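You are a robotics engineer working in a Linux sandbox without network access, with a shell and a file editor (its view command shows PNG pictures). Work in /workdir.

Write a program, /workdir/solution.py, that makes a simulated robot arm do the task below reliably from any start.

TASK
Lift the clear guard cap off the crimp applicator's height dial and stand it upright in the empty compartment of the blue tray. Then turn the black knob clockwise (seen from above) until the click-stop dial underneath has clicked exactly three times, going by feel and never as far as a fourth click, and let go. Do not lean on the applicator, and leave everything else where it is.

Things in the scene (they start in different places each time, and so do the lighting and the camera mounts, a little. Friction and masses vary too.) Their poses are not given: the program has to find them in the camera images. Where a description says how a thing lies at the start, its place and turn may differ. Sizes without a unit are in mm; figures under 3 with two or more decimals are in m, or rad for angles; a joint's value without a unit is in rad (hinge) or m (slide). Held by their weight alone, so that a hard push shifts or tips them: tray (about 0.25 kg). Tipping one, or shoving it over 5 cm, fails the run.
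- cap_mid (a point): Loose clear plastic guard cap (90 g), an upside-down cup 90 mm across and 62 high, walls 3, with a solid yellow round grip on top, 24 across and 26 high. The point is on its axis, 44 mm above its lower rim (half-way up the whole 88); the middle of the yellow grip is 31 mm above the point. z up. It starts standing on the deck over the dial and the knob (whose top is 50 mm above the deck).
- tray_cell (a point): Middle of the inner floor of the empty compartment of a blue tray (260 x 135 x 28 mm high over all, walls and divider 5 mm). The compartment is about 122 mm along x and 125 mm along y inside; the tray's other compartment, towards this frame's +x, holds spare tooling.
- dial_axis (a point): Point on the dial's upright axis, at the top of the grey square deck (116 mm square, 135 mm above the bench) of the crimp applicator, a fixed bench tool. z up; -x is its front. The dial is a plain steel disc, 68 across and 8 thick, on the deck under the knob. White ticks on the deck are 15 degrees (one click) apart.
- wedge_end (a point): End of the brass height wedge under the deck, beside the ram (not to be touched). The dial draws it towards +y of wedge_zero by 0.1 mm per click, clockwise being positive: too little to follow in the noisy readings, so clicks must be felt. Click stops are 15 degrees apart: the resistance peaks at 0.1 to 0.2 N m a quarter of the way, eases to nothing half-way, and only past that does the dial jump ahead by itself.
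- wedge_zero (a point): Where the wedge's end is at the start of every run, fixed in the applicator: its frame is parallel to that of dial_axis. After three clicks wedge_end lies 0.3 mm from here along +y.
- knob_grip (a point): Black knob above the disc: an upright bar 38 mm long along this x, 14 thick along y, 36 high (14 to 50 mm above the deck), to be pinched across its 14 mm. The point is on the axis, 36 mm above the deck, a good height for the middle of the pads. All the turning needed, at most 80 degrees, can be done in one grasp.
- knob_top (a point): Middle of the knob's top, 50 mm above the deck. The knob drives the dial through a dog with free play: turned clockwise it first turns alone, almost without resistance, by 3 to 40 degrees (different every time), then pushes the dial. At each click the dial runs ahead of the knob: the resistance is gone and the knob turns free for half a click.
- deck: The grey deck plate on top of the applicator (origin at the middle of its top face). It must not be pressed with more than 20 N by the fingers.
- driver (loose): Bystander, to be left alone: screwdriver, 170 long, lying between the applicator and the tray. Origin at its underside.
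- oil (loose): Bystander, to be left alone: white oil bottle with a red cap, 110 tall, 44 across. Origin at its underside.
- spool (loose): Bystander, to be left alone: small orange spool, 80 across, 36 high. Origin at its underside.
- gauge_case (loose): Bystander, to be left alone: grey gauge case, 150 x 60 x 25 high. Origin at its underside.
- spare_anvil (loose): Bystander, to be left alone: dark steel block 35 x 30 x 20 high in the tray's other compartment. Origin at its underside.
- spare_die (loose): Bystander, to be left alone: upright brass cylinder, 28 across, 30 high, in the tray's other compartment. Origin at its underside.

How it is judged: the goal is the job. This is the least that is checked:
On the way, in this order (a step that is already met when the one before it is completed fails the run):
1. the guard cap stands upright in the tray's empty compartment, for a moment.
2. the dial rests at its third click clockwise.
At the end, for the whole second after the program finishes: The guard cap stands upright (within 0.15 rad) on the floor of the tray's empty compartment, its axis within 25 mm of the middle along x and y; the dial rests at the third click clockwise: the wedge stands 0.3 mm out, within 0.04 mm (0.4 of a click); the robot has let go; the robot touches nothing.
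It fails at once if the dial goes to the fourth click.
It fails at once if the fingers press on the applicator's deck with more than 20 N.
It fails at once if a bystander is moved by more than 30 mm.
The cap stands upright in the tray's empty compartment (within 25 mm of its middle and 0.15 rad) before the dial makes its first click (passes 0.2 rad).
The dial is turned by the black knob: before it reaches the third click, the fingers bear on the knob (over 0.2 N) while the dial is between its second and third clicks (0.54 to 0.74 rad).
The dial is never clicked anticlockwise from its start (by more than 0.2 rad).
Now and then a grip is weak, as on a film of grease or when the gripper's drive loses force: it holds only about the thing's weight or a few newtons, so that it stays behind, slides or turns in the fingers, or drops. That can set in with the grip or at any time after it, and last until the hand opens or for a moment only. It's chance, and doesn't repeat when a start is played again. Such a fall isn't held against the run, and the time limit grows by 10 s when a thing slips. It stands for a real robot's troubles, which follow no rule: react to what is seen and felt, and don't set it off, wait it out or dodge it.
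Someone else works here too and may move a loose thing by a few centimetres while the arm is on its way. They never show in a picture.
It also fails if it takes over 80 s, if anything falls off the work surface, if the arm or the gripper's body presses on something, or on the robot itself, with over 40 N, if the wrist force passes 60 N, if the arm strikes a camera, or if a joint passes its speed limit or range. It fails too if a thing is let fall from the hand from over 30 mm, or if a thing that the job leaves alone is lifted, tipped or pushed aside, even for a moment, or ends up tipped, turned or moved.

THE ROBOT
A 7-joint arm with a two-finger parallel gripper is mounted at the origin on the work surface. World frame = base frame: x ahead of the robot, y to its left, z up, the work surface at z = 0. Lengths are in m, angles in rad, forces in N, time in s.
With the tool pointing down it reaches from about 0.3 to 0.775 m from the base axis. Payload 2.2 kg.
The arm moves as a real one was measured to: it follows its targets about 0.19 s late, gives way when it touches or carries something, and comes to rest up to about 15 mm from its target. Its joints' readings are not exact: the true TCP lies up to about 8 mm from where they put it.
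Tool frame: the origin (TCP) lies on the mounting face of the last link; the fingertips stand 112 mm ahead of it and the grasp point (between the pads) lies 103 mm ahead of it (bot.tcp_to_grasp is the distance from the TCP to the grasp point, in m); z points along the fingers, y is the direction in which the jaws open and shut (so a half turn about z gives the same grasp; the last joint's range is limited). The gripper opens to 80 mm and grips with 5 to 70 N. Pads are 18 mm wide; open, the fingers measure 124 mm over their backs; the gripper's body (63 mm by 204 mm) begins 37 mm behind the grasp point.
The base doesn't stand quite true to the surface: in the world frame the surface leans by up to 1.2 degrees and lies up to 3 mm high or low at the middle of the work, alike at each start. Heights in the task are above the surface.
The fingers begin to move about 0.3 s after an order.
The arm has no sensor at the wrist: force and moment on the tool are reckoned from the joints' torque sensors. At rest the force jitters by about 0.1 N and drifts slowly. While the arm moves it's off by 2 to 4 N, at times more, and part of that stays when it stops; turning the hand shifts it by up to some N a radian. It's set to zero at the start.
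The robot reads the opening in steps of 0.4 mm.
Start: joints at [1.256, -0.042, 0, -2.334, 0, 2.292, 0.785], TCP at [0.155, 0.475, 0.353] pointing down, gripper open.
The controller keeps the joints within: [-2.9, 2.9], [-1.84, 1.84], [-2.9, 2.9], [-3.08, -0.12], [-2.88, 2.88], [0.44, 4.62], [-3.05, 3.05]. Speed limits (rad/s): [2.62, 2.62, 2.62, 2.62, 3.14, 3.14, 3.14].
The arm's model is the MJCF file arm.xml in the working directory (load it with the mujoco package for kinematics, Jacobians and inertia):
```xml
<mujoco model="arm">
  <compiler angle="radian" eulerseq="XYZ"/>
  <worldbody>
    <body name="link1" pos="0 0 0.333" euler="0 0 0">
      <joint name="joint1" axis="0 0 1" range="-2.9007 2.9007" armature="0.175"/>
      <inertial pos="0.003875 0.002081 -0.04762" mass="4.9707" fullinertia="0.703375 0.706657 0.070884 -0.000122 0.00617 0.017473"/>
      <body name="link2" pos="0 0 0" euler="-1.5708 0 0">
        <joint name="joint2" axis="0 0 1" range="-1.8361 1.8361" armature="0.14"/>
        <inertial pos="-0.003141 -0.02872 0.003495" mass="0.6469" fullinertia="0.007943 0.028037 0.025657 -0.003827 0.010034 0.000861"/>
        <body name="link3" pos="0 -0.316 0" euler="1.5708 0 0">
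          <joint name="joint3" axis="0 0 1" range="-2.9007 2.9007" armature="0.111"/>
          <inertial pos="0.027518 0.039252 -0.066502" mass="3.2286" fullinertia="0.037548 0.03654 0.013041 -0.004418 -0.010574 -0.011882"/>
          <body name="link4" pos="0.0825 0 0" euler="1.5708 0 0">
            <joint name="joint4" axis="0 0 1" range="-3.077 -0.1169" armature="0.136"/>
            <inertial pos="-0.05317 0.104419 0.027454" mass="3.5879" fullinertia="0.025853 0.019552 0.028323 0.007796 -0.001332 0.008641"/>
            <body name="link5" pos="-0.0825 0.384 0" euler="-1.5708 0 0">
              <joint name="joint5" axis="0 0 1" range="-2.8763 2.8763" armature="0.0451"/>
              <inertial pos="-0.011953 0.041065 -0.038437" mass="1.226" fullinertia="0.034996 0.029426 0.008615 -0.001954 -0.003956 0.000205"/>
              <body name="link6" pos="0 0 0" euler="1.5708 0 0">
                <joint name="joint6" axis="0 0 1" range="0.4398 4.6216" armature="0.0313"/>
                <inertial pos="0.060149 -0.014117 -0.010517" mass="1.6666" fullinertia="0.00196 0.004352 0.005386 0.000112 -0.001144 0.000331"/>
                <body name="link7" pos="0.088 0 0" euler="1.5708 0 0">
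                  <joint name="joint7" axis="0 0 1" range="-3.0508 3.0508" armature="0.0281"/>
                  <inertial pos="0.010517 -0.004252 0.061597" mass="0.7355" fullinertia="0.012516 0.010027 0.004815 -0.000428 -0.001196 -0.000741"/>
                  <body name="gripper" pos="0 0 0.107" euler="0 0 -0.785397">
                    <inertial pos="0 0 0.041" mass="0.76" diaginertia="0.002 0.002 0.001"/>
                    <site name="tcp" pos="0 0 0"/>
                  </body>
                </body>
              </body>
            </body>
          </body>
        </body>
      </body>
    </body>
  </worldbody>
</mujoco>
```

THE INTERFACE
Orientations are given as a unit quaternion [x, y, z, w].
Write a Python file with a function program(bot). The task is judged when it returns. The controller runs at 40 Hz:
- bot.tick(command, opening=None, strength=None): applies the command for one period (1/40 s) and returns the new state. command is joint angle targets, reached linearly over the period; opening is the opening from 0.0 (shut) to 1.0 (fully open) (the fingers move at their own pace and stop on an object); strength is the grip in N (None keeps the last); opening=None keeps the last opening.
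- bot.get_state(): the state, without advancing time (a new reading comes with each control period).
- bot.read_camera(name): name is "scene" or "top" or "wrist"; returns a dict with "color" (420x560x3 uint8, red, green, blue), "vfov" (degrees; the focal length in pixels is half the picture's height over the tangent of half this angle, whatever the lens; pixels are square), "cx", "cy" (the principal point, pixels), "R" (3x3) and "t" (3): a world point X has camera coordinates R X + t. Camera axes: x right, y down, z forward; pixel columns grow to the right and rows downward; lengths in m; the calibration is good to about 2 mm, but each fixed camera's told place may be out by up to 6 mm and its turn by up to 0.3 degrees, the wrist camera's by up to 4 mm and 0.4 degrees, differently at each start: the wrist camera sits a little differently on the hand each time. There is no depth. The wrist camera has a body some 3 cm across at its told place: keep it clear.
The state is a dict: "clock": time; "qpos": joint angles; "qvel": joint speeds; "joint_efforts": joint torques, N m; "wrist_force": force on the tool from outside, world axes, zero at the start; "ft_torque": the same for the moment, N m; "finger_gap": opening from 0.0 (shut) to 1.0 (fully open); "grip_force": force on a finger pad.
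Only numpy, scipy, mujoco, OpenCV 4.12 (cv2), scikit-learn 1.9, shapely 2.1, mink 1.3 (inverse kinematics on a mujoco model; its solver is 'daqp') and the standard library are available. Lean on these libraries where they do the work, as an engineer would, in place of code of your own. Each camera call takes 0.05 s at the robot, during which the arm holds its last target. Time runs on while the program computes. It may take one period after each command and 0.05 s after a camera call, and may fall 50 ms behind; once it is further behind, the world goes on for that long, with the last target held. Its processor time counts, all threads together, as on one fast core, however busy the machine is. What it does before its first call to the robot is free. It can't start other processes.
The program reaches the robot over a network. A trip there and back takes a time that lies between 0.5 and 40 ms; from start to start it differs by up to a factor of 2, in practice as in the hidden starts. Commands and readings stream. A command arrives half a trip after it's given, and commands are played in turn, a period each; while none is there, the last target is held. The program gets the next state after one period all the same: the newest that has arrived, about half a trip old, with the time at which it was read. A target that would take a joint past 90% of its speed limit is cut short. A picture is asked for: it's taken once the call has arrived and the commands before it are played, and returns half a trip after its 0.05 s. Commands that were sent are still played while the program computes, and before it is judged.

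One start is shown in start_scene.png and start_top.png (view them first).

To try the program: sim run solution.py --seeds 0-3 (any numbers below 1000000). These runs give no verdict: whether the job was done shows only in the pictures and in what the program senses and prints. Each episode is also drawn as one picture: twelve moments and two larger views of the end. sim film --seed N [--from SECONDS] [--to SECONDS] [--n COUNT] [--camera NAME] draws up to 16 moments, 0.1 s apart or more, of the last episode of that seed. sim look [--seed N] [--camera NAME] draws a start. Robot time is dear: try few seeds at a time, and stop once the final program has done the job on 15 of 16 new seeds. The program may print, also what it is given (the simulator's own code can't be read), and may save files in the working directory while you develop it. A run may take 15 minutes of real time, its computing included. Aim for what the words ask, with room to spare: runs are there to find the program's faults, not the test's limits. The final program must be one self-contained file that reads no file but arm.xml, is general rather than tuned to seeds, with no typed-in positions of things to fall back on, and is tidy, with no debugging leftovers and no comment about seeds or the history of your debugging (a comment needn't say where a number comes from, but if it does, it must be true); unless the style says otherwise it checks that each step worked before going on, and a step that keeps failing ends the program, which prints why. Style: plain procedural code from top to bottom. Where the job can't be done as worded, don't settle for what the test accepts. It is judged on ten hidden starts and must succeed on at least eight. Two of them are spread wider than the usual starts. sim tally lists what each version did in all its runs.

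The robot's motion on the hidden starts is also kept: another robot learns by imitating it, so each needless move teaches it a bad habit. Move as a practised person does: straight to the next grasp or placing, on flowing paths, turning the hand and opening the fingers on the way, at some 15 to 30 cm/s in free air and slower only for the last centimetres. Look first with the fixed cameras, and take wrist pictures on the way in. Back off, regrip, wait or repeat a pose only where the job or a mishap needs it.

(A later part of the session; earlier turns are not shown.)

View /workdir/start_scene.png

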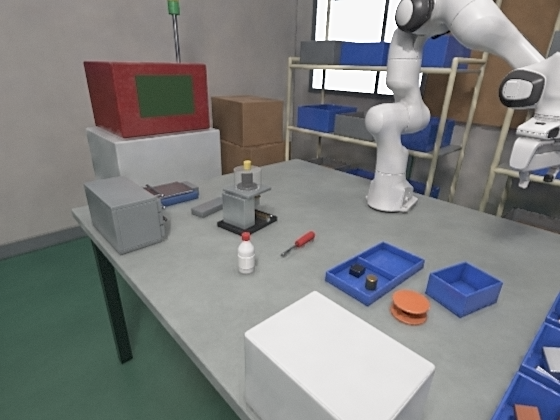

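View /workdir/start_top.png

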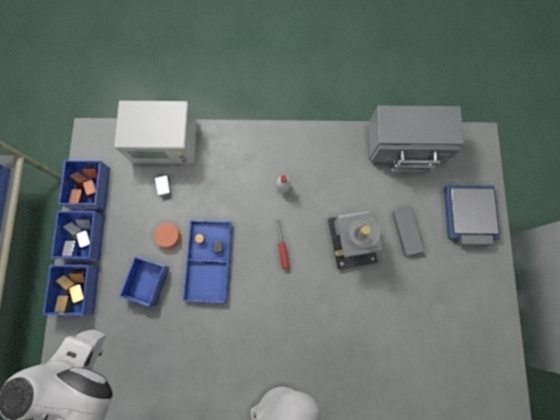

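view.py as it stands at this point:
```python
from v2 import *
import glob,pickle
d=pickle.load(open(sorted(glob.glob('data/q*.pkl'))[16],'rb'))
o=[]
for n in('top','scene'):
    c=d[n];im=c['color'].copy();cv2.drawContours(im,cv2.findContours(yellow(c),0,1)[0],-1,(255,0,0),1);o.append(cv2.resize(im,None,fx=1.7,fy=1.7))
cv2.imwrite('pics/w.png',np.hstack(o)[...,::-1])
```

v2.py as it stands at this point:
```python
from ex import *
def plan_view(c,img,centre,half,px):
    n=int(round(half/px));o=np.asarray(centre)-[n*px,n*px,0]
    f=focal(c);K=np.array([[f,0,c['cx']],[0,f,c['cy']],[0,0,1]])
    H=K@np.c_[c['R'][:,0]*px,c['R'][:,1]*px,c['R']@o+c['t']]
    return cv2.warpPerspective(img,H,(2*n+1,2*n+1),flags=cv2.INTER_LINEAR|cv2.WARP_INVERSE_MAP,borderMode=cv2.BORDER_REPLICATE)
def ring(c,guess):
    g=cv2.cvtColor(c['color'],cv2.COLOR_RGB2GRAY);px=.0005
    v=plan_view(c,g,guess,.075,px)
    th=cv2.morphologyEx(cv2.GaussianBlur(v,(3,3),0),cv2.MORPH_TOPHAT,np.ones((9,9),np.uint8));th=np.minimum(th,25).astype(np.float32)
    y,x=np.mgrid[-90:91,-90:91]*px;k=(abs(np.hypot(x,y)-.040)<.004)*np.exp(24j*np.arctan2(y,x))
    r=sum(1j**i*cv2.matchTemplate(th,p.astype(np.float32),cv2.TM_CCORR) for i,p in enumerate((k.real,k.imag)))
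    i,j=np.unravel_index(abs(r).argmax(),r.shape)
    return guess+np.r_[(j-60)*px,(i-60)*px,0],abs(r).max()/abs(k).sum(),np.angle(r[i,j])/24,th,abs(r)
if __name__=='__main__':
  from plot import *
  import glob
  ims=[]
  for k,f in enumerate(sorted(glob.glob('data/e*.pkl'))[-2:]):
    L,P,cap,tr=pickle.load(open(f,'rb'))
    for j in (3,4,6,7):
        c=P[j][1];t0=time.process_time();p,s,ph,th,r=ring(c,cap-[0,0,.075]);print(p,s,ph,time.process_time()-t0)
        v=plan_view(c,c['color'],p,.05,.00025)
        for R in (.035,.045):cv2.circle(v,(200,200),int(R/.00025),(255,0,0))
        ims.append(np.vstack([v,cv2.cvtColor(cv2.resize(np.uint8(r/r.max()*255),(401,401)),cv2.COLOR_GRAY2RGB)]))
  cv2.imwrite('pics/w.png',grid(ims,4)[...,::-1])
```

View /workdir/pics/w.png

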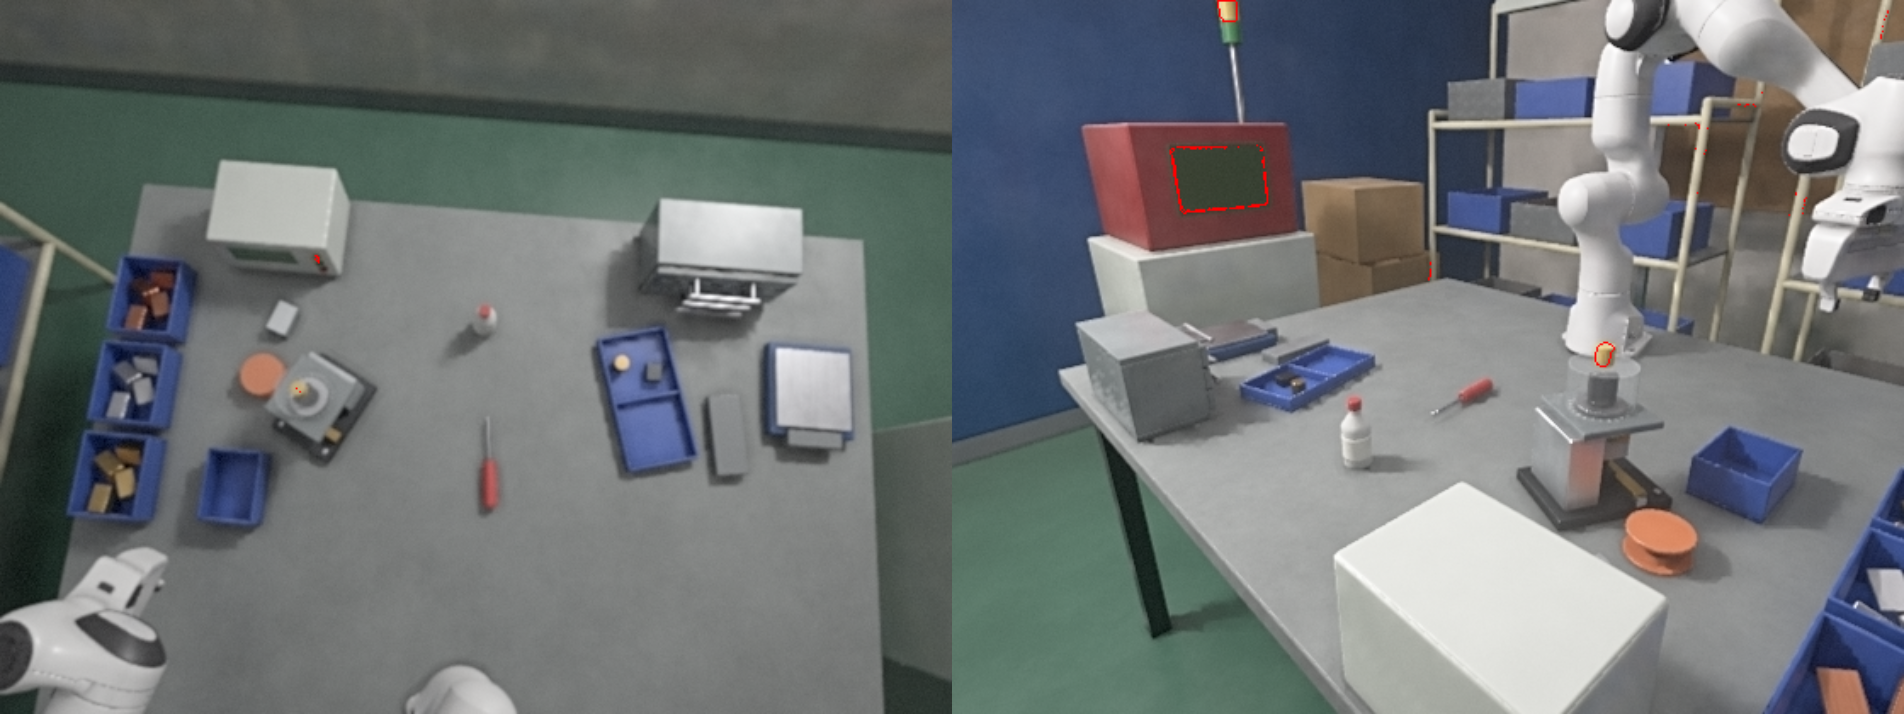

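```bash
cd /workdir; cat > solution.py <<'E'
"""Move the guard cap into the tray, then turn the height dial three clicks clockwise.

Positions are those of the grasp point in the world frame; a pose is (x, y, z, yaw) with
the tool pointing down.
"""
from types import SimpleNamespace

import cv2
import mujoco
import numpy as np
from scipy.interpolate import CubicHermiteSpline
from scipy.ndimage import map_coordinates
from scipy.optimize import least_squares
from scipy.spatial.transform import Rotation

DT = 1 / 40
UP = np.array([0.0, 0.0, 1.0])

# Things
DECK_HEIGHT = 0.135
APPLICATOR_RADIUS = 0.09
TICK_RADIUS = 0.042            # outer ends of the ticks on the deck
KNOB_GRIP, KNOB_TOP = 0.036, 0.050
CLICK = np.radians(15)
GRIP_MID, GRIP_RADIUS, GRIP_HEIGHT = 0.075, 0.012, 0.026
CAP_HOLD = 0.077               # grasp point above the cap's rim
TRAY_HALF = np.array([0.130, 0.0675])
TRAY_HEIGHT, TRAY_FLOOR, CELL_OFFSET = 0.028, 0.005, 0.0637

# Robot
MODEL = mujoco.MjModel.from_xml_path("arm.xml")
DATA = mujoco.MjData(MODEL)
FULL_GAP = 0.080
READY = 0.6                    # opening for approaching the cap and the knob
CAP_FORCE, KNOB_FORCE = 40, 50
CRUISE = 0.2                   # mean speed in free air
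LAGS = np.linspace(0.08, 0.36, 8)
GAP_POINT = np.array([0.0252, 0.0318, 0.1107])   # between the pads, in the told wrist camera
WRIST_STIFFNESS, WRIST_DAMPING = 25.0, 3.0       # last joint
TURN_RATE = 0.3

cv2.setNumThreads(1)


def require(condition, reason):
    if not condition:
        raise RuntimeError(reason)


def heading(angle):
    return np.array([np.cos(angle), np.sin(angle), 0.0])


def bearing(point):
    return np.arctan2(point[1], point[0])


# ---------------------------------------------------------------- camera geometry

def focal(cam):
    return cam["color"].shape[0] / 2 / np.tan(np.radians(cam["vfov"]) / 2)


def eye(cam):
    return -cam["R"].T @ cam["t"]


def project(cam, points):
    local = points @ cam["R"].T + cam["t"]
    return local[..., :2] / local[..., 2:] * focal(cam) + [cam["cx"], cam["cy"]]


def on_plane(cam, pixels, z):
    """Where the rays through the pixels meet the level plane at height z."""
    flat = (pixels - np.array([cam["cx"], cam["cy"]])) / focal(cam)
    rays = flat @ cam["R"][:2] + cam["R"][2]
    return eye(cam) + rays * (z - eye(cam)[2]) / rays[..., 2:]


def sample(cam, image, points):
    """The image's values at world points."""
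    return map_coordinates(image, np.moveaxis(project(cam, points), -1, 0)[::-1], np.float32, order=1)


def plan_view(cam, image, centre, reach, pitch):
    """The level plane around centre as seen from above: columns along x, rows along y."""
    n = round(reach / pitch)
    corner = centre - [n * pitch, n * pitch, 0]
    lens = np.array([[focal(cam), 0, cam["cx"]], [0, focal(cam), cam["cy"]], [0, 0, 1]])
    warp = lens @ np.c_[cam["R"][:, :2] * pitch, cam["R"] @ corner + cam["t"]]
    return cv2.warpPerspective(image, warp, (2 * n + 1, 2 * n + 1), borderMode=cv2.BORDER_REPLICATE,
                               flags=cv2.INTER_LINEAR | cv2.WARP_INVERSE_MAP)


# ---------------------------------------------------------------- finding things

def picture(arm, name):
    """A picture with white-balanced colour, grey and HSV versions."""
    cam = dict(arm.bot.read_camera(name))
    if name == "wrist":
        cam["t"] = cam["t"] + arm.camera_shift
    pixels = cam["color"][::6, ::6].reshape(-1, 3).astype(float)
    neutral = pixels[(np.ptp(pixels, axis=1) < 0.2 * pixels.max(1)) & (pixels.max(1) < 240)]
    white = neutral.mean(0) if len(neutral) > 200 else np.ones(3)
    cam["color"] = cv2.transform(cv2.GaussianBlur(cam["color"], (3, 3), 0), np.diag(white.mean() / white))
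    cam["grey"] = cv2.cvtColor(cam["color"], cv2.COLOR_RGB2GRAY)
    cam["hsv"] = cv2.cvtColor(cam["color"], cv2.COLOR_RGB2HSV)
    return cam


def outlines(cam, low, high):
    mask = cv2.morphologyEx(cv2.inRange(cam["hsv"], low, high), cv2.MORPH_OPEN, np.ones((2, 2), np.uint8), anchor=(0, 0))
    return [c[:, 0] for c in cv2.findContours(mask, cv2.RETR_EXTERNAL, cv2.CHAIN_APPROX_NONE)[0]]


def blue_outlines(cam):
    return outlines(cam, (100, 60, 15), (130, 255, 255))


def yellow_spots(cam):
    """Per pixel: how much yellower a small spot is than its surroundings."""
    r, g, b = cv2.split(cam["color"].astype(np.float32))
    yellow = np.maximum(g - b - 0.6 * abs(r - g), 0) / (r + 30)
    return np.maximum(cv2.blur(yellow, (7, 7)) - cv2.blur(yellow, (21, 21)), 0)


def spot_grip(top, scene, heights):
    """Middle of the yellow grip: the point in reach that is yellow in both fixed cameras."""
    in_top, in_scene = yellow_spots(top), yellow_spots(scene)
    rows, cols = np.nonzero(in_top > 0.02)
    if not len(rows):
        return None
    points = np.array([on_plane(top, np.c_[cols, rows], z) for z in heights])
    reach = np.hypot(points[..., 0], points[..., 1])
    score = in_top[rows, cols] * sample(scene, in_scene, points) * (reach > 0.25) * (reach < 0.82)
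    return points.reshape(-1, 3)[score.argmax()] if score.max() > 0.001 else None


def spot_tray(top):
    """The tray's pose (middle of its underside; +x towards the tooling) from the top camera."""
    for outline in blue_outlines(top):
        flat = on_plane(top, outline, TRAY_HEIGHT / 2)[:, :2].astype(np.float32)
        middle, size, angle = cv2.minAreaRect(flat)
        if abs(np.sort(size)[::-1] - 2 * TRAY_HALF).max() > 0.03:
            continue
        yaw = np.radians(angle) + (np.pi / 2 if size[0] < size[1] else 0)
        middle = np.r_[middle, 0.0]
        warmth = top["color"][..., 0].astype(np.float32) - top["color"][..., 2]
        brass = [np.percentile(plan_view(top, warmth, middle + side * CELL_OFFSET * heading(yaw) + TRAY_HEIGHT * UP,
                                         0.045, 0.003), 98) for side in (1, -1)]
        return np.r_[middle, yaw if brass[0] > brass[1] else yaw - np.pi]
    return None


def cell_of(tray):
    return tray[:3] - CELL_OFFSET * heading(tray[3]) + TRAY_FLOOR * UP


def see_tray(cam, guess):
    """The tray's pose fitted to its outline in a wrist picture, or None."""
    size = np.array(cam["grey"].shape[::-1])
    near = [c for c in blue_outlines(cam) if len(c) > 200
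            and np.linalg.norm(on_plane(cam, c.mean(0), guess[2]) - cell_of(guess)) < 0.12]
    if not near:
        return None
    edge = max(near, key=cv2.contourArea)[::4]
    hull = cv2.convexHull(edge)
    edge = edge[[cv2.pointPolygonTest(hull, p.tolist(), True) < 3 for p in edge]]
    edge = edge[((edge > 3) & (edge < size - 4)).all(1)]
    if len(edge) < 30:
        return None

    def outside(pose):
        """Distance of each edge point's ray outside each of the four walls."""
        axes = np.array([heading(pose[3]), heading(pose[3] + np.pi / 2)])
        normals = np.r_[axes, -axes].T
        levels = [(on_plane(cam, edge, pose[2] + z) - pose[:3]) @ normals for z in (0, TRAY_HEIGHT)]
        return np.minimum(*levels) - np.tile(TRAY_HALF, 2)

    def misfit(pose):
        return np.r_[outside(pose).max(1), 0.02 * (pose[:2] - guess[:2]), 0.2 * (pose[2] - guess[2])]

    start = guess.copy()
    extent = outside(guess).max(0)
    start[:3] += -extent[2] * heading(guess[3]) + (extent[1] - extent[3]) / 2 * heading(guess[3] + np.pi / 2)
    fits = [least_squares(misfit, p, loss="soft_l1", f_scale=0.001, x_scale=[1, 1, 1, 10], max_nfev=15)
            for p in (guess, start)]
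    pose = min(fits, key=lambda fit: fit.cost).x
    on_wall = (abs(outside(pose)) < 0.002).sum(0)
    good = on_wall[2] >= 5 and min(on_wall[1], on_wall[3]) >= 5 and on_wall.sum() > 0.6 * len(edge)
    return pose if good else None


def falling_edge(profile):
    """Sub-pixel place of the first strong step from light to dark."""
    drop = np.maximum(-np.diff(np.log(profile + 20.0)), 0)
    first = np.argmax(drop > 0.6 * drop.max())
    peak = first + drop[first:first + 3].argmax()
    around = np.arange(max(peak - 1, 0), min(peak + 2, len(drop)))
    return drop[around] @ around / (drop[around].sum() + 1e-9) + 0.5


def camera_shift(cam, gap):
    """How far the wrist camera is off its told place, from where the empty pads show."""
    grey, f = cam["grey"], focal(cam)
    col, row = np.round(GAP_POINT[:2] / GAP_POINT[2] * f + [cam["cx"], cam["cy"]]).astype(int)
    pad = col - round(f * (gap / 2 + 0.004) / GAP_POINT[2])
    tip = row - 30 + falling_edge(grey[row - 30:row + 40, pad - 5:pad + 5].mean(1))
    band = grey[int(tip) + 33:int(tip) + 43].mean(0)
    left, right = col - falling_edge(band[col:col - 145:-1]), col + falling_edge(band[col:col + 145])
    seen = np.array([(left + right) / 2 - cam["cx"], tip - cam["cy"], f]) * gap / (right - left)
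    return seen - GAP_POINT if abs(seen - GAP_POINT).max() < 0.007 else None


def see_dial(cam, guess):
    """The dial's axis at deck height, from the ring of 24 ticks, or None."""
    pitch, search = 0.0005, 60
    view = plan_view(cam, cam["grey"], guess, 0.045 + search * pitch, pitch)
    marks = np.minimum(cv2.morphologyEx(view, cv2.MORPH_TOPHAT, np.ones((9, 9), np.uint8)), 25).astype(np.float32)
    y, x = np.mgrid[-90:91, -90:91] * pitch
    wave = (abs(np.hypot(x, y) - 0.040) < 0.004) * np.exp(24j * np.arctan2(y, x))
    real, imag = (cv2.matchTemplate(marks, part.astype(np.float32), cv2.TM_CCORR) for part in (wave.real, wave.imag))
    power = np.hypot(real, imag)
    row, col = np.unravel_index(power.argmax(), power.shape)
    if power.max() < 6 * np.median(power):
        return None
    rows, cols = np.nonzero(power > 0.85 * power.max())
    peak = np.hypot(rows - row, cols - col) < 6
    centre = guess + pitch * np.array([cols[peak].mean() - search, rows[peak].mean() - search, 0])

    # The ring's apparent radius tells how far away the deck is.
    angles = np.arctan2(imag[row, col], real[row, col]) / 24 + CLICK * np.arange(24)
    radii = np.arange(0.034, 0.050, 0.0001)
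    spokes = [sample(cam, cam["grey"], centre + radii[:, None, None] * [heading(a) for a in angles + turn])
              for turn in (0, -0.07, 0.07)]
    profile = np.median(spokes[0] - (spokes[1] + spokes[2]) / 2, axis=1)
    radius = radii[np.nonzero(profile > np.percentile(profile, 85) / 2)[0][-1]]
    if abs(radius - TICK_RADIUS) > 0.006:
        return None
    return eye(cam) + (centre - eye(cam)) * TICK_RADIUS / radius


def see_knob(cam, axis):
    """Yaw of the knob's bar (modulo a half turn) from the white line on its top, or None."""
    pitch = 0.0004
    view = plan_view(cam, cam["grey"], axis + KNOB_TOP * UP, 0.03, pitch).astype(np.float32)
    middle = view.shape[0] // 2

    def line(yaw):
        turn = cv2.getRotationMatrix2D((middle, middle), np.degrees(yaw), 1)
        strip = cv2.warpAffine(view, turn, view.shape)[middle - 20:middle + 21, middle - 34:middle + 35]
        strip = cv2.blur(strip, (1, 3))
        ridge = strip[8:-8] - np.maximum(strip[:-16], strip[16:])
        return np.sort(ridge, axis=1)[:, :56].mean(1).max()

    yaws = np.radians(np.arange(0, 180, 3))
    yaws = yaws[np.argmax([line(a) for a in yaws])] + np.radians(np.arange(-6, 6.1, 0.5))
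    scores = np.array([line(a) for a in yaws])
    return np.average(yaws, weights=np.maximum(scores - 0.7 * scores.max(), 0)) if scores.max() > 5 else None


def see_grip(cam, guess, z_known=True, within=0.06):
    """Middle of the yellow grip, fitted to its outline in a wrist picture, or None."""
    turns = np.linspace(0, 2 * np.pi, 24, endpoint=False)
    around = np.array([heading(a) for a in turns])
    rims = np.concatenate([GRIP_RADIUS * around + side * GRIP_HEIGHT / 2 * UP for side in (1, -1)])
    size = np.array(cam["grey"].shape[::-1])
    best, best_cost = None, 4.0
    for outline in outlines(cam, (15, 38, 25), (42, 255, 255)):
        start = on_plane(cam, outline.mean(0), guess[2])
        if cv2.contourArea(outline) < 400 or np.linalg.norm(start - guess) > within:
            continue
        extents = outline @ around[:, :2].T
        tips = outline[extents.argmax(0)]
        usable = ((tips > 1) & (tips < size - 2)).all(1)

        def misfit(point):
            model = (project(cam, point + rims) @ around[:, :2].T).max(0)
            return np.r_[(model - extents.max(0))[usable], (point[2] - guess[2]) * (3000 if z_known else 30)]

        fit = least_squares(misfit, start, loss="soft_l1", x_scale=0.001, max_nfev=20)
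        cost = abs(fit.fun[:-1]).mean() if usable.sum() >= 12 else np.inf
        if cost < best_cost:
            best, best_cost = fit.x, cost
    return best


# ---------------------------------------------------------------- moving

def hand_frame(arm, q):
    DATA.qpos[:] = q
    mujoco.mj_kinematics(MODEL, DATA)
    mujoco.mj_comPos(MODEL, DATA)
    axes = DATA.site_xmat[0].reshape(3, 3).copy()
    return DATA.site_xpos[0] + arm.bot.tcp_to_grasp * axes[:, 2], axes


def pointing_down(yaw):
    return np.c_[heading(yaw), heading(yaw - np.pi / 2), -UP]


def pose_error(arm, q, point, axes):
    at, facing = hand_frame(arm, q)
    return np.r_[point - at, Rotation.from_matrix(axes @ facing.T).as_rotvec()]


def solve_joints(arm, point, axes):
    """Newton steps from the last command; the third joint stays put, which keeps the elbow up."""
    q, free, jacobian = arm.command.copy(), [0, 1, 3, 4, 5, 6], np.zeros((6, 7))
    for _ in range(2):
        error = pose_error(arm, q, point, axes)
        mujoco.mj_jac(MODEL, DATA, jacobian[:3], jacobian[3:], point - error[:3], MODEL.site_bodyid[0])
        q[free] += np.linalg.solve(jacobian[:, free], error)
    require(((q > MODEL.jnt_range[:, 0] + 0.02) & (q < MODEL.jnt_range[:, 1] - 0.02)).all()
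            and abs(q - arm.command).max() < 0.1, "the next place is out of the arm's reach")
    return q


def hand_point(arm):
    return hand_frame(arm, arm.state["qpos"])[0]


def gap(arm):
    return arm.state["finger_gap"] * FULL_GAP


def send(arm, command):
    arm.command = command
    arm.state = arm.bot.tick(command, arm.opening, arm.strength)


def step(arm, trim=True):
    """Command arm.pose for one period. In slow free motion, trim out what friction leaves."""
    arm.trail = arm.trail[-24:] + [np.r_[arm.state["clock"], arm.pose]]
    trail = np.array(arm.trail)
    due = np.array([np.interp(arm.state["clock"] - LAGS, trail[:, 0], column) for column in trail.T[1:]])
    if trim:
        speed = np.linalg.norm((due[:, 0] - due[:, -1]) * [1, 1, 1, 0.2]) / np.ptp(LAGS)
        error = pose_error(arm, arm.state["qpos"], due.mean(1)[:3], pointing_down(due[3].mean()))
        limit = np.repeat([0.012, 0.06], 3)
        arm.trim = np.clip(arm.trim + 2.5 * DT * error / (1 + (speed / 0.1) ** 4), -limit, limit)
    axes = Rotation.from_rotvec(arm.trim[3:]).as_matrix() @ pointing_down(arm.pose[3])
    send(arm, solve_joints(arm, arm.pose[:3] + arm.trim[:3], axes))


def plan(arm, point, yaw=None, seconds=None, climb=0.0):
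    """A smooth path from the present pose and velocity, ending with vertical speed climb."""
    goal = np.r_[point, arm.pose[3] if yaw is None else yaw]
    if seconds is None:
        distance = np.linalg.norm(goal[:3] - arm.pose[:3])
        seconds = max(distance / CRUISE, 2.6 * np.sqrt(distance), abs(goal[3] - arm.pose[3]) / 1.0, 0.3)
    times = DT * np.arange(1, round(seconds / DT) + 1)
    curve = CubicHermiteSpline([0, times[-1]], [arm.pose, goal], [arm.velocity, [0, 0, climb, 0]])
    arm.path = list(zip(curve(times), curve(times, 1)))


def follow(arm, leave=0.0, unless=None, trim=True):
    """Play the path up to its last `leave` seconds. False if unless(arm) cut it short."""
    while len(arm.path) > round(leave / DT):
        arm.pose, arm.velocity = arm.path.pop(0)
        step(arm, trim)
        if unless and unless(arm):
            return False
    return True


def move(arm, point, yaw=None, seconds=None, climb=0.0, unless=None, trim=True):
    plan(arm, point, yaw, seconds, climb)
    return follow(arm, unless=unless, trim=trim)


def close_on(arm, width, force):
    """Finish the path while the fingers close; True if they hold something of that width."""
    follow(arm, leave=0.1)
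    arm.opening, arm.strength = 0.0, force
    follow(arm)
    for _ in range(60):
        step(arm, trim=arm.state["grip_force"] < 1 and gap(arm) > width + 0.008)
        if arm.state["grip_force"] > 0.8 * force:
            break
    return arm.state["grip_force"] > 0.5 * force and abs(gap(arm) - width) < 0.004


def let_go(arm):
    arm.opening, start = READY, gap(arm)
    for _ in range(60):
        send(arm, arm.command)
        if gap(arm) > min(start + 0.010, READY * FULL_GAP - 0.002):
            return
    require(False, "the fingers do not open")


# ---------------------------------------------------------------- the cap

def look(arm, see, *args):
    """What see() finds in a wrist picture, with up to three tries."""
    for _ in range(3):
        found = see(picture(arm, "wrist"), *args)
        if found is not None:
            return found
    return None


def cap_lost(arm):
    return gap(arm) < 2 * GRIP_RADIUS - 0.006


def knob_yaw(bar, axis):
    """Of the two hand yaws along the bar, the one that leaves the last joint room to turn."""
    lowest = bearing(axis) - 0.75
    return lowest + (bar - lowest) % np.pi


def yaw_beside(point, axis, now, later):
    """A hand yaw at point, as nearly on the way from now to later as the applicator allows."""
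    yaws = bearing(point) + np.arange(-1.9, 2.4, 0.05)
    offset = axis - point
    ahead = np.array([offset @ heading(a) for a in yaws])
    aside = np.array([offset @ heading(a + np.pi / 2) for a in yaws])
    room = np.hypot(ahead - np.clip(ahead, -0.032, 0.09), aside - np.clip(aside, -0.102, 0.102)) - APPLICATOR_RADIUS
    return yaws[np.argmin(abs(yaws - (now + later) / 2) + 200 * np.maximum(0.035 - room, 0))]


def take_cap(arm, job):
    """From above the cap on the deck: home in on the grip and close on it."""
    for height, seconds, climb in ((0.035, 0.55, -0.06), (0.0, 0.9, 0.0)):
        follow(arm)
        cam = picture(arm, "wrist")
        axis = see_dial(cam, job.axis)
        if axis is not None:
            job.axis = axis
            job.grip[2] = axis[2] + GRIP_MID
        grip = see_grip(cam, job.grip)
        require(grip is not None, "no grip")
        job.grip = grip
        plan(arm, job.grip + (CAP_HOLD - GRIP_MID + height) * UP, seconds=seconds, climb=climb)
    return close_on(arm, 2 * GRIP_RADIUS, CAP_FORCE)


def carry_cap(arm, job):
    move(arm, arm.pose[:3] + 0.068 * UP, seconds=0.8, climb=0.11, unless=cap_lost)
    cam = picture(arm, "wrist")
    axis = see_dial(cam, job.axis)
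    bar = see_knob(cam, job.axis if axis is None else axis)
    if bar is not None:
        job.knob = knob_yaw(bar, job.axis)
    yaw = yaw_beside(cell_of(job.tray), job.axis, arm.pose[3], job.knob)
    move(arm, cell_of(job.tray) + (CAP_HOLD + 0.135) * UP, yaw, climb=-0.15, unless=cap_lost)
    for height, seconds, climb in ((0.065, 0.55, -0.10), (0.008, 0.85, -0.025)):
        tray = see_tray(picture(arm, "wrist"), job.tray)
        if tray is not None:
            job.tray = tray
        move(arm, cell_of(job.tray) + (CAP_HOLD + height) * UP, seconds=seconds, climb=climb, unless=cap_lost)
    free = arm.state["wrist_force"][2]
    move(arm, arm.pose[:3] - 0.025 * UP, seconds=1.0, climb=-0.025, trim=False,
         unless=lambda arm: arm.state["wrist_force"][2] > free + 4)
    arm.velocity = np.zeros(4)
    let_go(arm)


# ---------------------------------------------------------------- the dial

def take_knob(arm, job):
    move(arm, job.axis + (KNOB_GRIP + 0.085) * UP, job.knob, climb=-0.10)
    for height, seconds, climb in ((0.038, 0.6, -0.06), (0.0, 1.0, 0.0)):
        follow(arm)
        cam = picture(arm, "wrist")
        axis = see_dial(cam, job.axis)
        if axis is not None:
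            job.axis = axis
        bar = see_knob(cam, job.axis)
        require(bar is not None, "no knob")
        job.knob += (bar - job.knob + np.pi / 2) % np.pi - np.pi / 2
        plan(arm, job.axis + (KNOB_GRIP + height) * UP, job.knob, seconds, climb)
    return close_on(arm, 0.014, KNOB_FORCE)


def turn_knob(arm, job):
    command, start = arm.command.copy(), arm.state["qpos"][6]
    clicks, high, high_at = [], -np.inf, 0
    for i in range(400):
        command[6] += TURN_RATE * DT
        send(arm, command.copy())
        angle = arm.state["qpos"][6] - start
        load = WRIST_STIFFNESS * (command[6] - arm.state["qpos"][6]) - WRIST_DAMPING * arm.state["qvel"][6]
        if i < 12 or (clicks and angle < clicks[-1] + 0.6 * CLICK):
            continue
        if load > high:
            high, high_at = load, angle
        if load < high - 0.06:
            clicks.append(high_at)
            high = -np.inf
        if len(clicks) == 3 or angle > 1.45:
            break
    print(np.degrees(clicks))
    for i in range(10):
        send(arm, command)
    arm.pose[3] -= angle


def program(bot):
    state = bot.get_state()
    arm = SimpleNamespace(bot=bot, state=state, command=state["qpos"].copy(), velocity=np.zeros(4), path=[],
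                          trail=[], trim=np.zeros(6), opening=READY, strength=CAP_FORCE, camera_shift=np.zeros(3))
    point, axes = hand_frame(arm, state["qpos"])
    arm.pose = np.r_[point, bearing(axes[:, 0])]
    top, scene = picture(arm, "top"), picture(arm, "scene")
    grip = spot_grip(top, scene, DECK_HEIGHT + GRIP_MID + np.arange(-0.015, 0.016, 0.003))
    job = SimpleNamespace(grip=grip, axis=grip - GRIP_MID * UP, tray=spot_tray(top), knob=bearing(grip))
    plan(arm, grip + 0.08 * UP, bearing(grip), climb=-0.08)
    follow(arm, unless=lambda arm: gap(arm) < READY * FULL_GAP + 0.0003)
    arm.camera_shift = camera_shift(picture(arm, "wrist"), gap(arm))
    take_cap(arm, job)
    carry_cap(arm, job)
    move(arm, arm.pose[:3] + 0.085 * UP, seconds=0.75, climb=0.2)
    picture(arm, "wrist")
    take_knob(arm, job)
    turn_knob(arm, job)
    let_go(arm)
    move(arm, arm.pose[:3] + 0.06 * UP)
E
cat > wrap.txt <<'E'

import pickle as _pk, time as _tm, traceback as _tb
np.set_printoptions(precision=4,suppress=True,linewidth=200)
_real=program
_LOG=dict(L=[],P=[],E=[])
def _w(name):
    f=globals()[name]
    def g(*a,**k):
        t=_tm.process_time();r=f(*a,**k);_LOG['E'].append((name,len(_LOG['L']),len(_LOG['P'])-1,[x.copy() if isinstance(x,np.ndarray) else x for x in a[1:] if isinstance(x,(np.ndarray,float,bool,int))],r.copy() if isinstance(r,np.ndarray) else r,_tm.process_time()-t));return r
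    globals()[name]=g
for _n in [n for n in list(globals()) if n.startswith(('see_','spot_','camera_shift','take_','carry_','turn_','close_on','let_go','set_down','find_'))]:_w(_n)
class _B:
    def __init__(s,b):s.b=b;s.tcp_to_grasp=b.tcp_to_grasp
    def get_state(s):return s.b.get_state()
    def tick(s,c,o=None,f=None):
        r=s.b.tick(c,o,f);_LOG['L'].append((np.array(c),r,o));return r
    def read_camera(s,n):
        c=s.b.read_camera(n);_LOG['P'].append((len(_LOG['L']),n,c));return c
def program(bot):
    try:_real(_B(bot))
    finally:
        n='%d'%(_tm.time_ns()//1000%10**10);print('LOG',n)
        _pk.dump(_LOG,open('/workdir/data/r%s.pkl'%n,'wb'))
E
cat > go.sh <<'E'
cat solution.py wrap.txt > dev.py; sim run dev.py --seeds $1 | tee out.txt | grep -v drawn
python - <<'P'
import re,os
s=None
for l in open('out.txt'):
    m=re.match(r'seed (\d+):',l)
    if m:s=m[1]
    m=re.search(r'LOG (\d+)',l)
    if m:os.rename('data/r%s.pkl'%m[1],'data/s%s.pkl'%s)
P
E
cat > off.py <<'E'
from solution import *
import pickle,glob
np.set_printoptions(precision=4,suppress=True,linewidth=200)
def prep(c,name='x',shift=np.zeros(3)):
    return picture(SimpleNamespace(bot=SimpleNamespace(read_camera=lambda n:c),camera_shift=shift),name)
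A=SimpleNamespace(bot=SimpleNamespace(tcp_to_grasp=.1034))
E
cat > view.py <<'E'
from off import *
import time
for f in sorted(glob.glob('data/[pq]*.pkl')):
    d=pickle.load(open(f,'rb'));t=time.process_time();top,sc=prep(d['top']),prep(d['scene'])
    g=spot_grip(top,sc,.21+np.arange(-.015,.016,.003))
    print(g,spot_tray(top),round(time.process_time()-t,3),sample(top,yellow_spots(top),g[None]),sample(sc,yellow_spots(sc),g[None]),camera_shift(prep(d['wrist']),.04807) if 'g' in d else '')
for f in sorted(glob.glob('data/e*.pkl')):
    L,P,cap,tr=pickle.load(open(f,'rb'));sh=camera_shift(prep(P[0][1]),.04807);print(sh,cap,tr)
    for j in (3,4,6,7):
        t=time.process_time();c=prep(P[j][1],'wrist',sh);a=see_dial(c,cap-.075*UP);print(a,see_grip(c,a+.075*UP),time.process_time()-t,see_grip(c,a+.075*UP,False),see_knob(c,a))
    for j in (8,9):
        t=time.process_time();c=prep(P[j][1],'wrist',sh);print(see_tray(c,np.r_[tr[0],0,tr[1]]),time.process_time()-t,see_tray(c,np.r_[tr[0]+.03,0,tr[1]+.1]))
E
python view.py
```

```text
[0.5766 0.1459 0.21  ] [ 0.5027 -0.2765  0.     -0.266 ] 0.017 [0.107] [0.1588] 
[ 0.551  -0.1269  0.207 ] [ 0.5746  0.2699  0.     -0.2063] 0.012 [0.0927] [0.1279] 
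[ 0.6124 -0.176   0.201 ] [ 0.6462 -0.5621  0.     -0.6296] 0.011 [0.1344] [0.1753] 
[0.5234 0.2033 0.222 ] [ 0.5653 -0.0748  0.      0.1315] 0.012 [0.1217] [0.1776] 
[0.636  0.2573 0.219 ] [ 0.4982 -0.25    0.     -0.1016] 0.012 [0.1102] [0.13] 
[ 0.5753 -0.2694  0.207 ] [ 0.6602  0.2161  0.     -0.2714] 0.011 [0.1139] [0.1183] 
[0.6533 0.1174 0.216 ] [ 0.5275 -0.2785  0.     -0.1986] 0.015 [0.1045] [0.131] 
[ 0.5284 -0.0918  0.21  ] [0.6219 0.1228 0.     0.194 ] 0.014 [0.1173] [0.1596] 
[0.587 0.338 0.216] [ 0.5642 -0.2004  0.     -0.0882] 0.014 [0.136] [0.123] 
[ 0.6385 -0.2701  0.207 ] [0.6648 0.1431 0.     0.2456] 0.013 [0.0947] [0.1077] 
[0.5116 0.1667 0.21  ] [ 0.5734 -0.2455  0.      0.193 ] 0.012 [0.1501] [0.1822] 
[0.4705 0.1805 0.21  ] [ 0.5631 -0.2051  0.     -0.2206] 0.012 [0.1285] [0.1934] 
[ 0.4867 -0.2693  0.201 ] [0.6234 0.146  0.     0.1331] 0.016 [0.1003] [0.1047] [0.0014 0.0019 0.0013]
[ 0.4531 -0.1458  0.204 ] [ 0.5859  0.2553  0.     -0.2291] 0.013 [0.1276] [0.1345] [-0.0001 -0.0008 -0.0021]
[ 0.4977 -0.1115  0.21  ] [ 0.5052  0.2467  0.     -0.286 ] 0.013 [0.0932] [0.1404] [ 0.0024  0.0005 -0.0003]
[0.5507 0.3099 0.213 ] [ 0.5883 -0.2443  0.     -0.0862] 0.013 [0.1107] [0.1592] [-0.0037 -0.0004 -0.0023]
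[ 0.4503 -0.1846  0.198 ] [0.5941 0.0733 0.     0.2137] 0.012 [0.116] [0.1187] [-0.0008  0.0024 -0.001 ]
[0.4612 0.127  0.21  ] [ 0.4817 -0.1665  0.      0.0667] 0.013 [0.0943] [0.1396] [-0.0008 -0.002  -0.0031]
[ 0.6133 -0.1784  0.21  ] [0.5522 0.121  0.     0.0263] 0.012 [0.0855] [0.0955] [-0.002   0.0007  0.0007]
[ 0.5677 -0.142   0.204 ] [0.4773 0.1477 0.     0.0563] 0.012 [0.118] [0.1438] [ 0.0007  0.0029 -0.0014]
[ 0.4708 -0.1512  0.207 ] [0.5169 0.2273 0.     0.2925] 0.01 [0.1211] [0.1111] [ 0.0004 -0.     -0.0005]
[0.5553 0.2767 0.222 ] [ 0.6035 -0.2777  0.     -0.2415] 0.012 [0.0823] [0.1415] [-0.0001 -0.0013 -0.001 ]
[0.4768 0.3136 0.21  ] [ 0.6458 -0.1209  0.     -0.1717] 0.011 [0.0954] [0.1223] [ 0.0004  0.0015 -0.0025]
[ 0.5911 -0.1169  0.207 ] [0.5676 0.1761 0.     0.2027] 0.011 [0.0982] [0.1296] [0.0005 0.0009 0.0021]
[ 0.482  -0.1148  0.207 ] [ 0.4614  0.2963  0.     -0.2445] 0.011 [0.1204] [0.1451] [-0.0034 -0.0039 -0.0001]
[0.5286 0.1354 0.21  ] [ 0.4464 -0.2835  0.      0.1765] 0.011 [0.0867] [0.1476] [-0.0027  0.0017  0.0003]
[0.4461 0.0718 0.204 ] [ 0.5333 -0.2418  0.     -0.2056] 0.014 [0.1515] [0.1994] [-0.0008  0.0031  0.0002]
[ 0.5727 -0.1471  0.207 ] [ 0.6065  0.1074  0.     -0.1793] 0.014 [0.1315] [0.1599] [ 0.0028 -0.0009  0.0026]
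[0.5051 0.3057 0.213 ] [ 0.5827 -0.2995  0.      0.271 ] 0.011 [0.0717] [0.1082] [-0.0022 -0.0024  0.0006]
[0.4385 0.2985 0.21  ] [ 0.5254 -0.1871  0.     -0.0675] 0.014 [0.1235] [0.1919] [ 0.0005  0.0026 -0.0003]
[ 0.5504 -0.3319  0.213 ] [ 0.5041  0.2886  0.     -0.2036] 0.012 [0.1162] [0.081] [ 0.0032 -0.002   0.0005]
[0.5468 0.2286 0.21  ] [ 0.495  -0.0595  0.     -0.2314] 0.012 [0.1218] [0.1966] [0.0003 0.0018 0.0032]
[ 0.6534 -0.2521  0.216 ] [0.4641 0.2408 0.     0.1039] 0.015 [0.1309] [0.1671] [-0.0002 -0.0003 -0.0011]
[ 0.4803 -0.0911  0.21  ] [0.5847 0.2451 0.     0.0205] 0.012 [0.1336] [0.1506] [ 0.0005 -0.0042  0.0005]
[0.4552 0.2233 0.213 ] [ 0.6516 -0.2165  0.      0.2241] 0.012 [0.1009] [0.1468] [-0.0022  0.0021 -0.0006]
[ 0.5919 -0.2991  0.21  ] [0.5557 0.1075 0.     0.2447] 0.011 [0.1073] [0.1307] [0.001  0.0016 0.0045]
[0.002  0.0022 0.0008] [0.523  0.2018 0.2221] (array([ 0.5606, -0.0779]), np.float64(0.13555787057412436), 263.5779113769531, 138.9248046875)
[0.5206 0.1959 0.1368] [0.5217 0.196  0.2116] 0.020921246999999976 [0.5213 0.1954 0.21  ] None
[0.5195 0.1958 0.1374] [0.5211 0.1958 0.2121] 0.017074346000000018 [0.5201 0.1954 0.2102] None
[0.5196 0.1964 0.1383] [0.5205 0.1957 0.2118] 0.016523127000000137 [0.5198 0.1954 0.2107] 2.8436985548280065
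[0.5217 0.1971 0.1373] [0.5215 0.1973 0.2105] 0.016827276000000113 [0.5209 0.1979 0.2091] 2.31051505291078
Traceback (most recent call last):
  File "/workdir/view.py", line 12, in <module>
    t=time.process_time();c=prep(P[j][1],'wrist',sh);print(see_tray(c,np.r_[tr[0],0,tr[1]]),time.process_time()-t,see_tray(c,np.r_[tr[0]+.03,0,tr[1]+.1]))
                                                           ~~~~~~~~^^^^^^^^^^^^^^^^^^^^^^^^
  File "/workdir/solution.py", line 167, in see_tray
    hull = cv2.convexHull(edge)
cv2.error: OpenCV(4.12.0) /io/opencv/modules/imgproc/src/convhull.cpp:143: error: (-215:Assertion failed) total >= 0 && (depth == CV_32F || depth == CV_32S) in function 'convexHull'
```

```bash
cd /workdir; python - <<'E'
s=open('solution.py').read()
a=s.index('def spot_tray');b=s.index('def cell_of')
s=s[:a]+'''def spot_tray(top):
    """The tray's pose (middle of its underside; +x towards the tooling) from the top camera, or None."""
    pitch, reach, n = 0.005, 0.95, 34
    blue = cv2.morphologyEx(cv2.inRange(top["hsv"], *BLUE), cv2.MORPH_CLOSE, np.ones((3, 3), np.uint8))
    view = plan_view(top, blue.astype(np.float32) / 255, TRAY_HEIGHT * 0.7 * UP, reach, pitch)[round(reach / pitch):]
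    view = plan_view(top, blue.astype(np.float32) / 255, TRAY_HEIGHT * 0.7 * UP, reach, pitch)[:, round(reach / pitch):]
    y, x = np.mgrid[-n:n + 1, -n:n + 1] * pitch
    best, pose = 0.55, None
    for yaw in np.radians(np.arange(-90, 90, 4)):
        along, across = x * np.cos(yaw) + y * np.sin(yaw), y * np.cos(yaw) - x * np.sin(yaw)
        outside = np.maximum(abs(along) - TRAY_HALF[0], abs(across) - TRAY_HALF[1])
        inner, border = outside < 0.002, abs(outside - 0.012) < 0.01
        template = (inner / inner.sum() - border / border.sum()).astype(np.float32)
        _, score, _, (col, row) = cv2.minMaxLoc(cv2.matchTemplate(view, template, cv2.TM_CCORR))
        if score > best:
            best, pose = score, np.array([(col + n) * pitch, (row + n) * pitch - reach, 0, yaw])
    if pose is None:
        return None
    warmth = top["color"][..., 0].astype(np.float32) - top["color"][..., 2]
    cells = [pose[:3] + side * CELL_OFFSET * heading(pose[3]) + TRAY_HEIGHT * UP for side in (1, -1)]
    brass = [np.percentile(plan_view(top, warmth, cell, 0.045, 0.003), 98) for cell in cells]
    return pose if brass[0] > brass[1] else pose - [0, 0, 0, np.pi]


'''.replace('''    view = plan_view(top, blue.astype(np.float32) / 255, TRAY_HEIGHT * 0.7 * UP, reach, pitch)[round(reach / pitch):]
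''','')+s[b:]
a=s.index('def outlines');b=s.index('def yellow_spots')
s=s[:a]+'''def outlines(cam, colour):
    mask = cv2.medianBlur(cv2.inRange(cam["hsv"], *colour), 3)
    return [c[:, 0] for c in cv2.findContours(mask, cv2.RETR_EXTERNAL, cv2.CHAIN_APPROX_NONE)[0]]


'''+s[b:]
s=s.replace("blue_outlines(cam)","outlines(cam, BLUE)").replace("outlines(cam, (15, 38, 25), (42, 255, 255))","outlines(cam, YELLOW)")
s=s.replace("\n# Robot","BLUE = (100, 60, 15), (130, 255, 255)     # HSV ranges\nYELLOW = (15, 38, 25), (42, 255, 255)\n\n# Robot")
s=s.replace("[::4]\n    hull","[::4].copy()\n    hull")
open('solution.py','w').write(s)
E
python view.py | cut -c1-150
```

```text
[0.5766 0.1459 0.21  ] [ 0.5    -0.275   0.     -0.2443] 0.056 [0.107] [0.1588] 
[ 0.551  -0.1269  0.207 ] [ 0.57    0.265   0.     -0.1745] 0.048 [0.0927] [0.1279] 
[ 0.6124 -0.176   0.201 ] [ 0.63    0.235   0.     -0.0349] 0.055 [0.1344] [0.1753] 
[0.5234 0.2033 0.222 ] [ 0.56   -0.08    0.      0.1047] 0.048 [0.1217] [0.1776] 
[0.636  0.2573 0.219 ] [ 0.495  -0.25    0.     -0.1047] 0.046 [0.1102] [0.13] 
[ 0.5753 -0.2694  0.207 ] [ 0.655   0.215   0.     -0.2443] 0.046 [0.1139] [0.1183] 
[0.6533 0.1174 0.216 ] [ 0.525  -0.28    0.     -0.1745] 0.052 [0.1045] [0.131] 
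[ 0.5284 -0.0918  0.21  ] [0.62   0.12   0.     0.1745] 0.052 [0.1173] [0.1596] 
[0.587 0.338 0.216] [ 0.56   -0.2     0.     -0.1047] 0.05 [0.136] [0.123] 
[ 0.6385 -0.2701  0.207 ] [0.66   0.14   0.     0.2443] 0.045 [0.0947] [0.1077] 
[0.5116 0.1667 0.21  ] [ 0.57   -0.25    0.      0.1745] 0.046 [0.1501] [0.1822] 
[0.4705 0.1805 0.21  ] [ 0.56   -0.21    0.     -0.2443] 0.052 [0.1285] [0.1934] 
[ 0.4867 -0.2693  0.201 ] [0.62   0.14   0.     0.1047] 0.05 [0.1003] [0.1047] [0.0014 0.0019 0.0013]
[ 0.4531 -0.1458  0.204 ] [ 0.58    0.25    0.     -0.2443] 0.047 [0.1276] [0.1345] [-0.0001 -0.0008 -0.0021]
[ 0.4977 -0.1115  0.21  ] [ 0.5     0.24    0.     -0.3142] 0.046 [0.0932] [0.1404] [ 0.0024  0.0005 -0.0003]
[0.5507 0.3099 0.213 ] [ 0.585  -0.245   0.     -0.1047] 0.053 [0.1107] [0.1592] [-0.0037 -0.0004 -0.0023]
[ 0.4503 -0.1846  0.198 ] [0.59   0.07   0.     0.2443] 0.047 [0.116] [0.1187] [-0.0008  0.0024 -0.001 ]
[0.4612 0.127  0.21  ] [ 0.48   -0.17    0.      0.0349] 0.043 [0.0943] [0.1396] [-0.0008 -0.002  -0.0031]
[ 0.6133 -0.1784  0.21  ] [0.55   0.115  0.     0.0349] 0.042 [0.0855] [0.0955] [-0.002   0.0007  0.0007]
[ 0.5677 -0.142   0.204 ] [0.475  0.145  0.     0.0349] 0.048 [0.118] [0.1438] [ 0.0007  0.0029 -0.0014]
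[ 0.4708 -0.1512  0.207 ] [0.515  0.225  0.     0.3142] 0.044 [0.1211] [0.1111] [ 0.0004 -0.     -0.0005]
[0.5553 0.2767 0.222 ] [ 0.6    -0.28    0.     -0.2443] 0.043 [0.0823] [0.1415] [-0.0001 -0.0013 -0.001 ]
[0.4768 0.3136 0.21  ] [ 0.64   -0.125   0.     -0.1745] 0.045 [0.0954] [0.1223] [ 0.0004  0.0015 -0.0025]
[ 0.5911 -0.1169  0.207 ] [0.565  0.17   0.     0.1745] 0.046 [0.0982] [0.1296] [0.0005 0.0009 0.0021]
[ 0.482  -0.1148  0.207 ] [ 0.46    0.29    0.     -0.2443] 0.049 [0.1204] [0.1451] [-0.0034 -0.0039 -0.0001]
[0.5286 0.1354 0.21  ] [ 0.445  -0.285   0.      0.1745] 0.048 [0.0867] [0.1476] [-0.0027  0.0017  0.0003]
[0.4461 0.0718 0.204 ] [ 0.53   -0.245   0.     -0.2443] 0.046 [0.1515] [0.1994] [-0.0008  0.0031  0.0002]
[ 0.5727 -0.1471  0.207 ] [ 0.6     0.105   0.     -0.1745] 0.05 [0.1315] [0.1599] [ 0.0028 -0.0009  0.0026]
[0.5051 0.3057 0.213 ] [ 0.58   -0.3     0.      0.2443] 0.047 [0.0717] [0.1082] [-0.0022 -0.0024  0.0006]
[0.4385 0.2985 0.21  ] [ 0.52   -0.19    0.     -0.0349] 0.045 [0.1235] [0.1919] [ 0.0005  0.0026 -0.0003]
[ 0.5504 -0.3319  0.213 ] [ 0.5     0.285   0.     -0.1745] 0.045 [0.1162] [0.081] [ 0.0032 -0.002   0.0005]
[0.5468 0.2286 0.21  ] [ 0.49   -0.065   0.     -0.2443] 0.045 [0.1218] [0.1966] [0.0003 0.0018 0.0032]
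[ 0.6534 -0.2521  0.216 ] [0.46   0.235  0.     0.1047] 0.049 [0.1309] [0.1671] [-0.0002 -0.0003 -0.0011]
[ 0.4803 -0.0911  0.21  ] [0.58   0.24   0.     0.0349] 0.049 [0.1336] [0.1506] [ 0.0005 -0.0042  0.0005]
[0.4552 0.2233 0.213 ] [ 0.645  -0.22    0.      0.2443] 0.043 [0.1009] [0.1468] [-0.0022  0.0021 -0.0006]
[ 0.5919 -0.2991  0.21  ] [0.55   0.105  0.     0.2443] 0.045 [0.1073] [0.1307] [0.001  0.0016 0.0045]
[0.002  0.0022 0.0008] [0.523  0.2018 0.2221] (array([ 0.5606, -0.0779]), np.float64(0.13555787057412436), 263.5779113769531, 138.9248046875)
[0.5206 0.1959 0.1368] [0.5214 0.1955 0.2116] 0.018435997000000093 [0.5209 0.1949 0.2098] None
[0.5195 0.1958 0.1374] [0.5206 0.1954 0.2121] 0.016928295999999676 [0.5197 0.1949 0.2101] None
[0.5196 0.1964 0.1383] [0.5201 0.1953 0.2118] 0.016763876999999816 [0.5194 0.195  0.2106] 2.8436985548280065
[0.5217 0.1971 0.1373] [0.5209 0.1976 0.2102] 0.017541136999999818 [0.5203 0.1983 0.2088] 2.31051505291078
[ 0.5526 -0.0817 -0.0018  0.151 ] 0.014619265999999964 [ 0.5526 -0.0817 -0.0018  0.151 ]
[ 0.5532 -0.0801 -0.0019  0.1552] 0.013831965000000057 [ 0.5528 -0.0802 -0.0019  0.1549]
[-0.003   0.0012 -0.0005] [ 0.6109 -0.1744  0.2061] (array([0.6299, 0.2332]), np.float64(-0.0561278510281285), 267.9568176269531, 143.38490295410156)
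[ 0.6111 -0.1872  0.1327] [ 0.608  -0.1881  0.2072] 0.016843197000000032 [ 0.6074 -0.1894  0.2044] None
[ 0.6092 -0.1873  0.1332] [ 0.6048 -0.1886  0.2047] 0.015873485999999826 [ 0.6035 -0.1892  0.2023] None
[ 0.6094 -0.1872  0.1329] [ 0.6046 -0.1884  0.2052] 0.01620538600000021 [ 0.604  -0.1887  0.2043] None
[ 0.6107 -0.1849  0.1329] [ 0.6058 -0.1834  0.2039] 0.01680468700000004 [ 0.6054 -0.183   0.203 ] None
[ 0.6349  0.2162  0.0039 -0.0447] 0.014391896000000237 [ 0.6349  0.2162  0.0039 -0.0447]
[ 0.6358  0.2187  0.0046 -0.0387] 0.017041666999999983 [ 0.6358  0.2187  0.0046 -0.0387]
```

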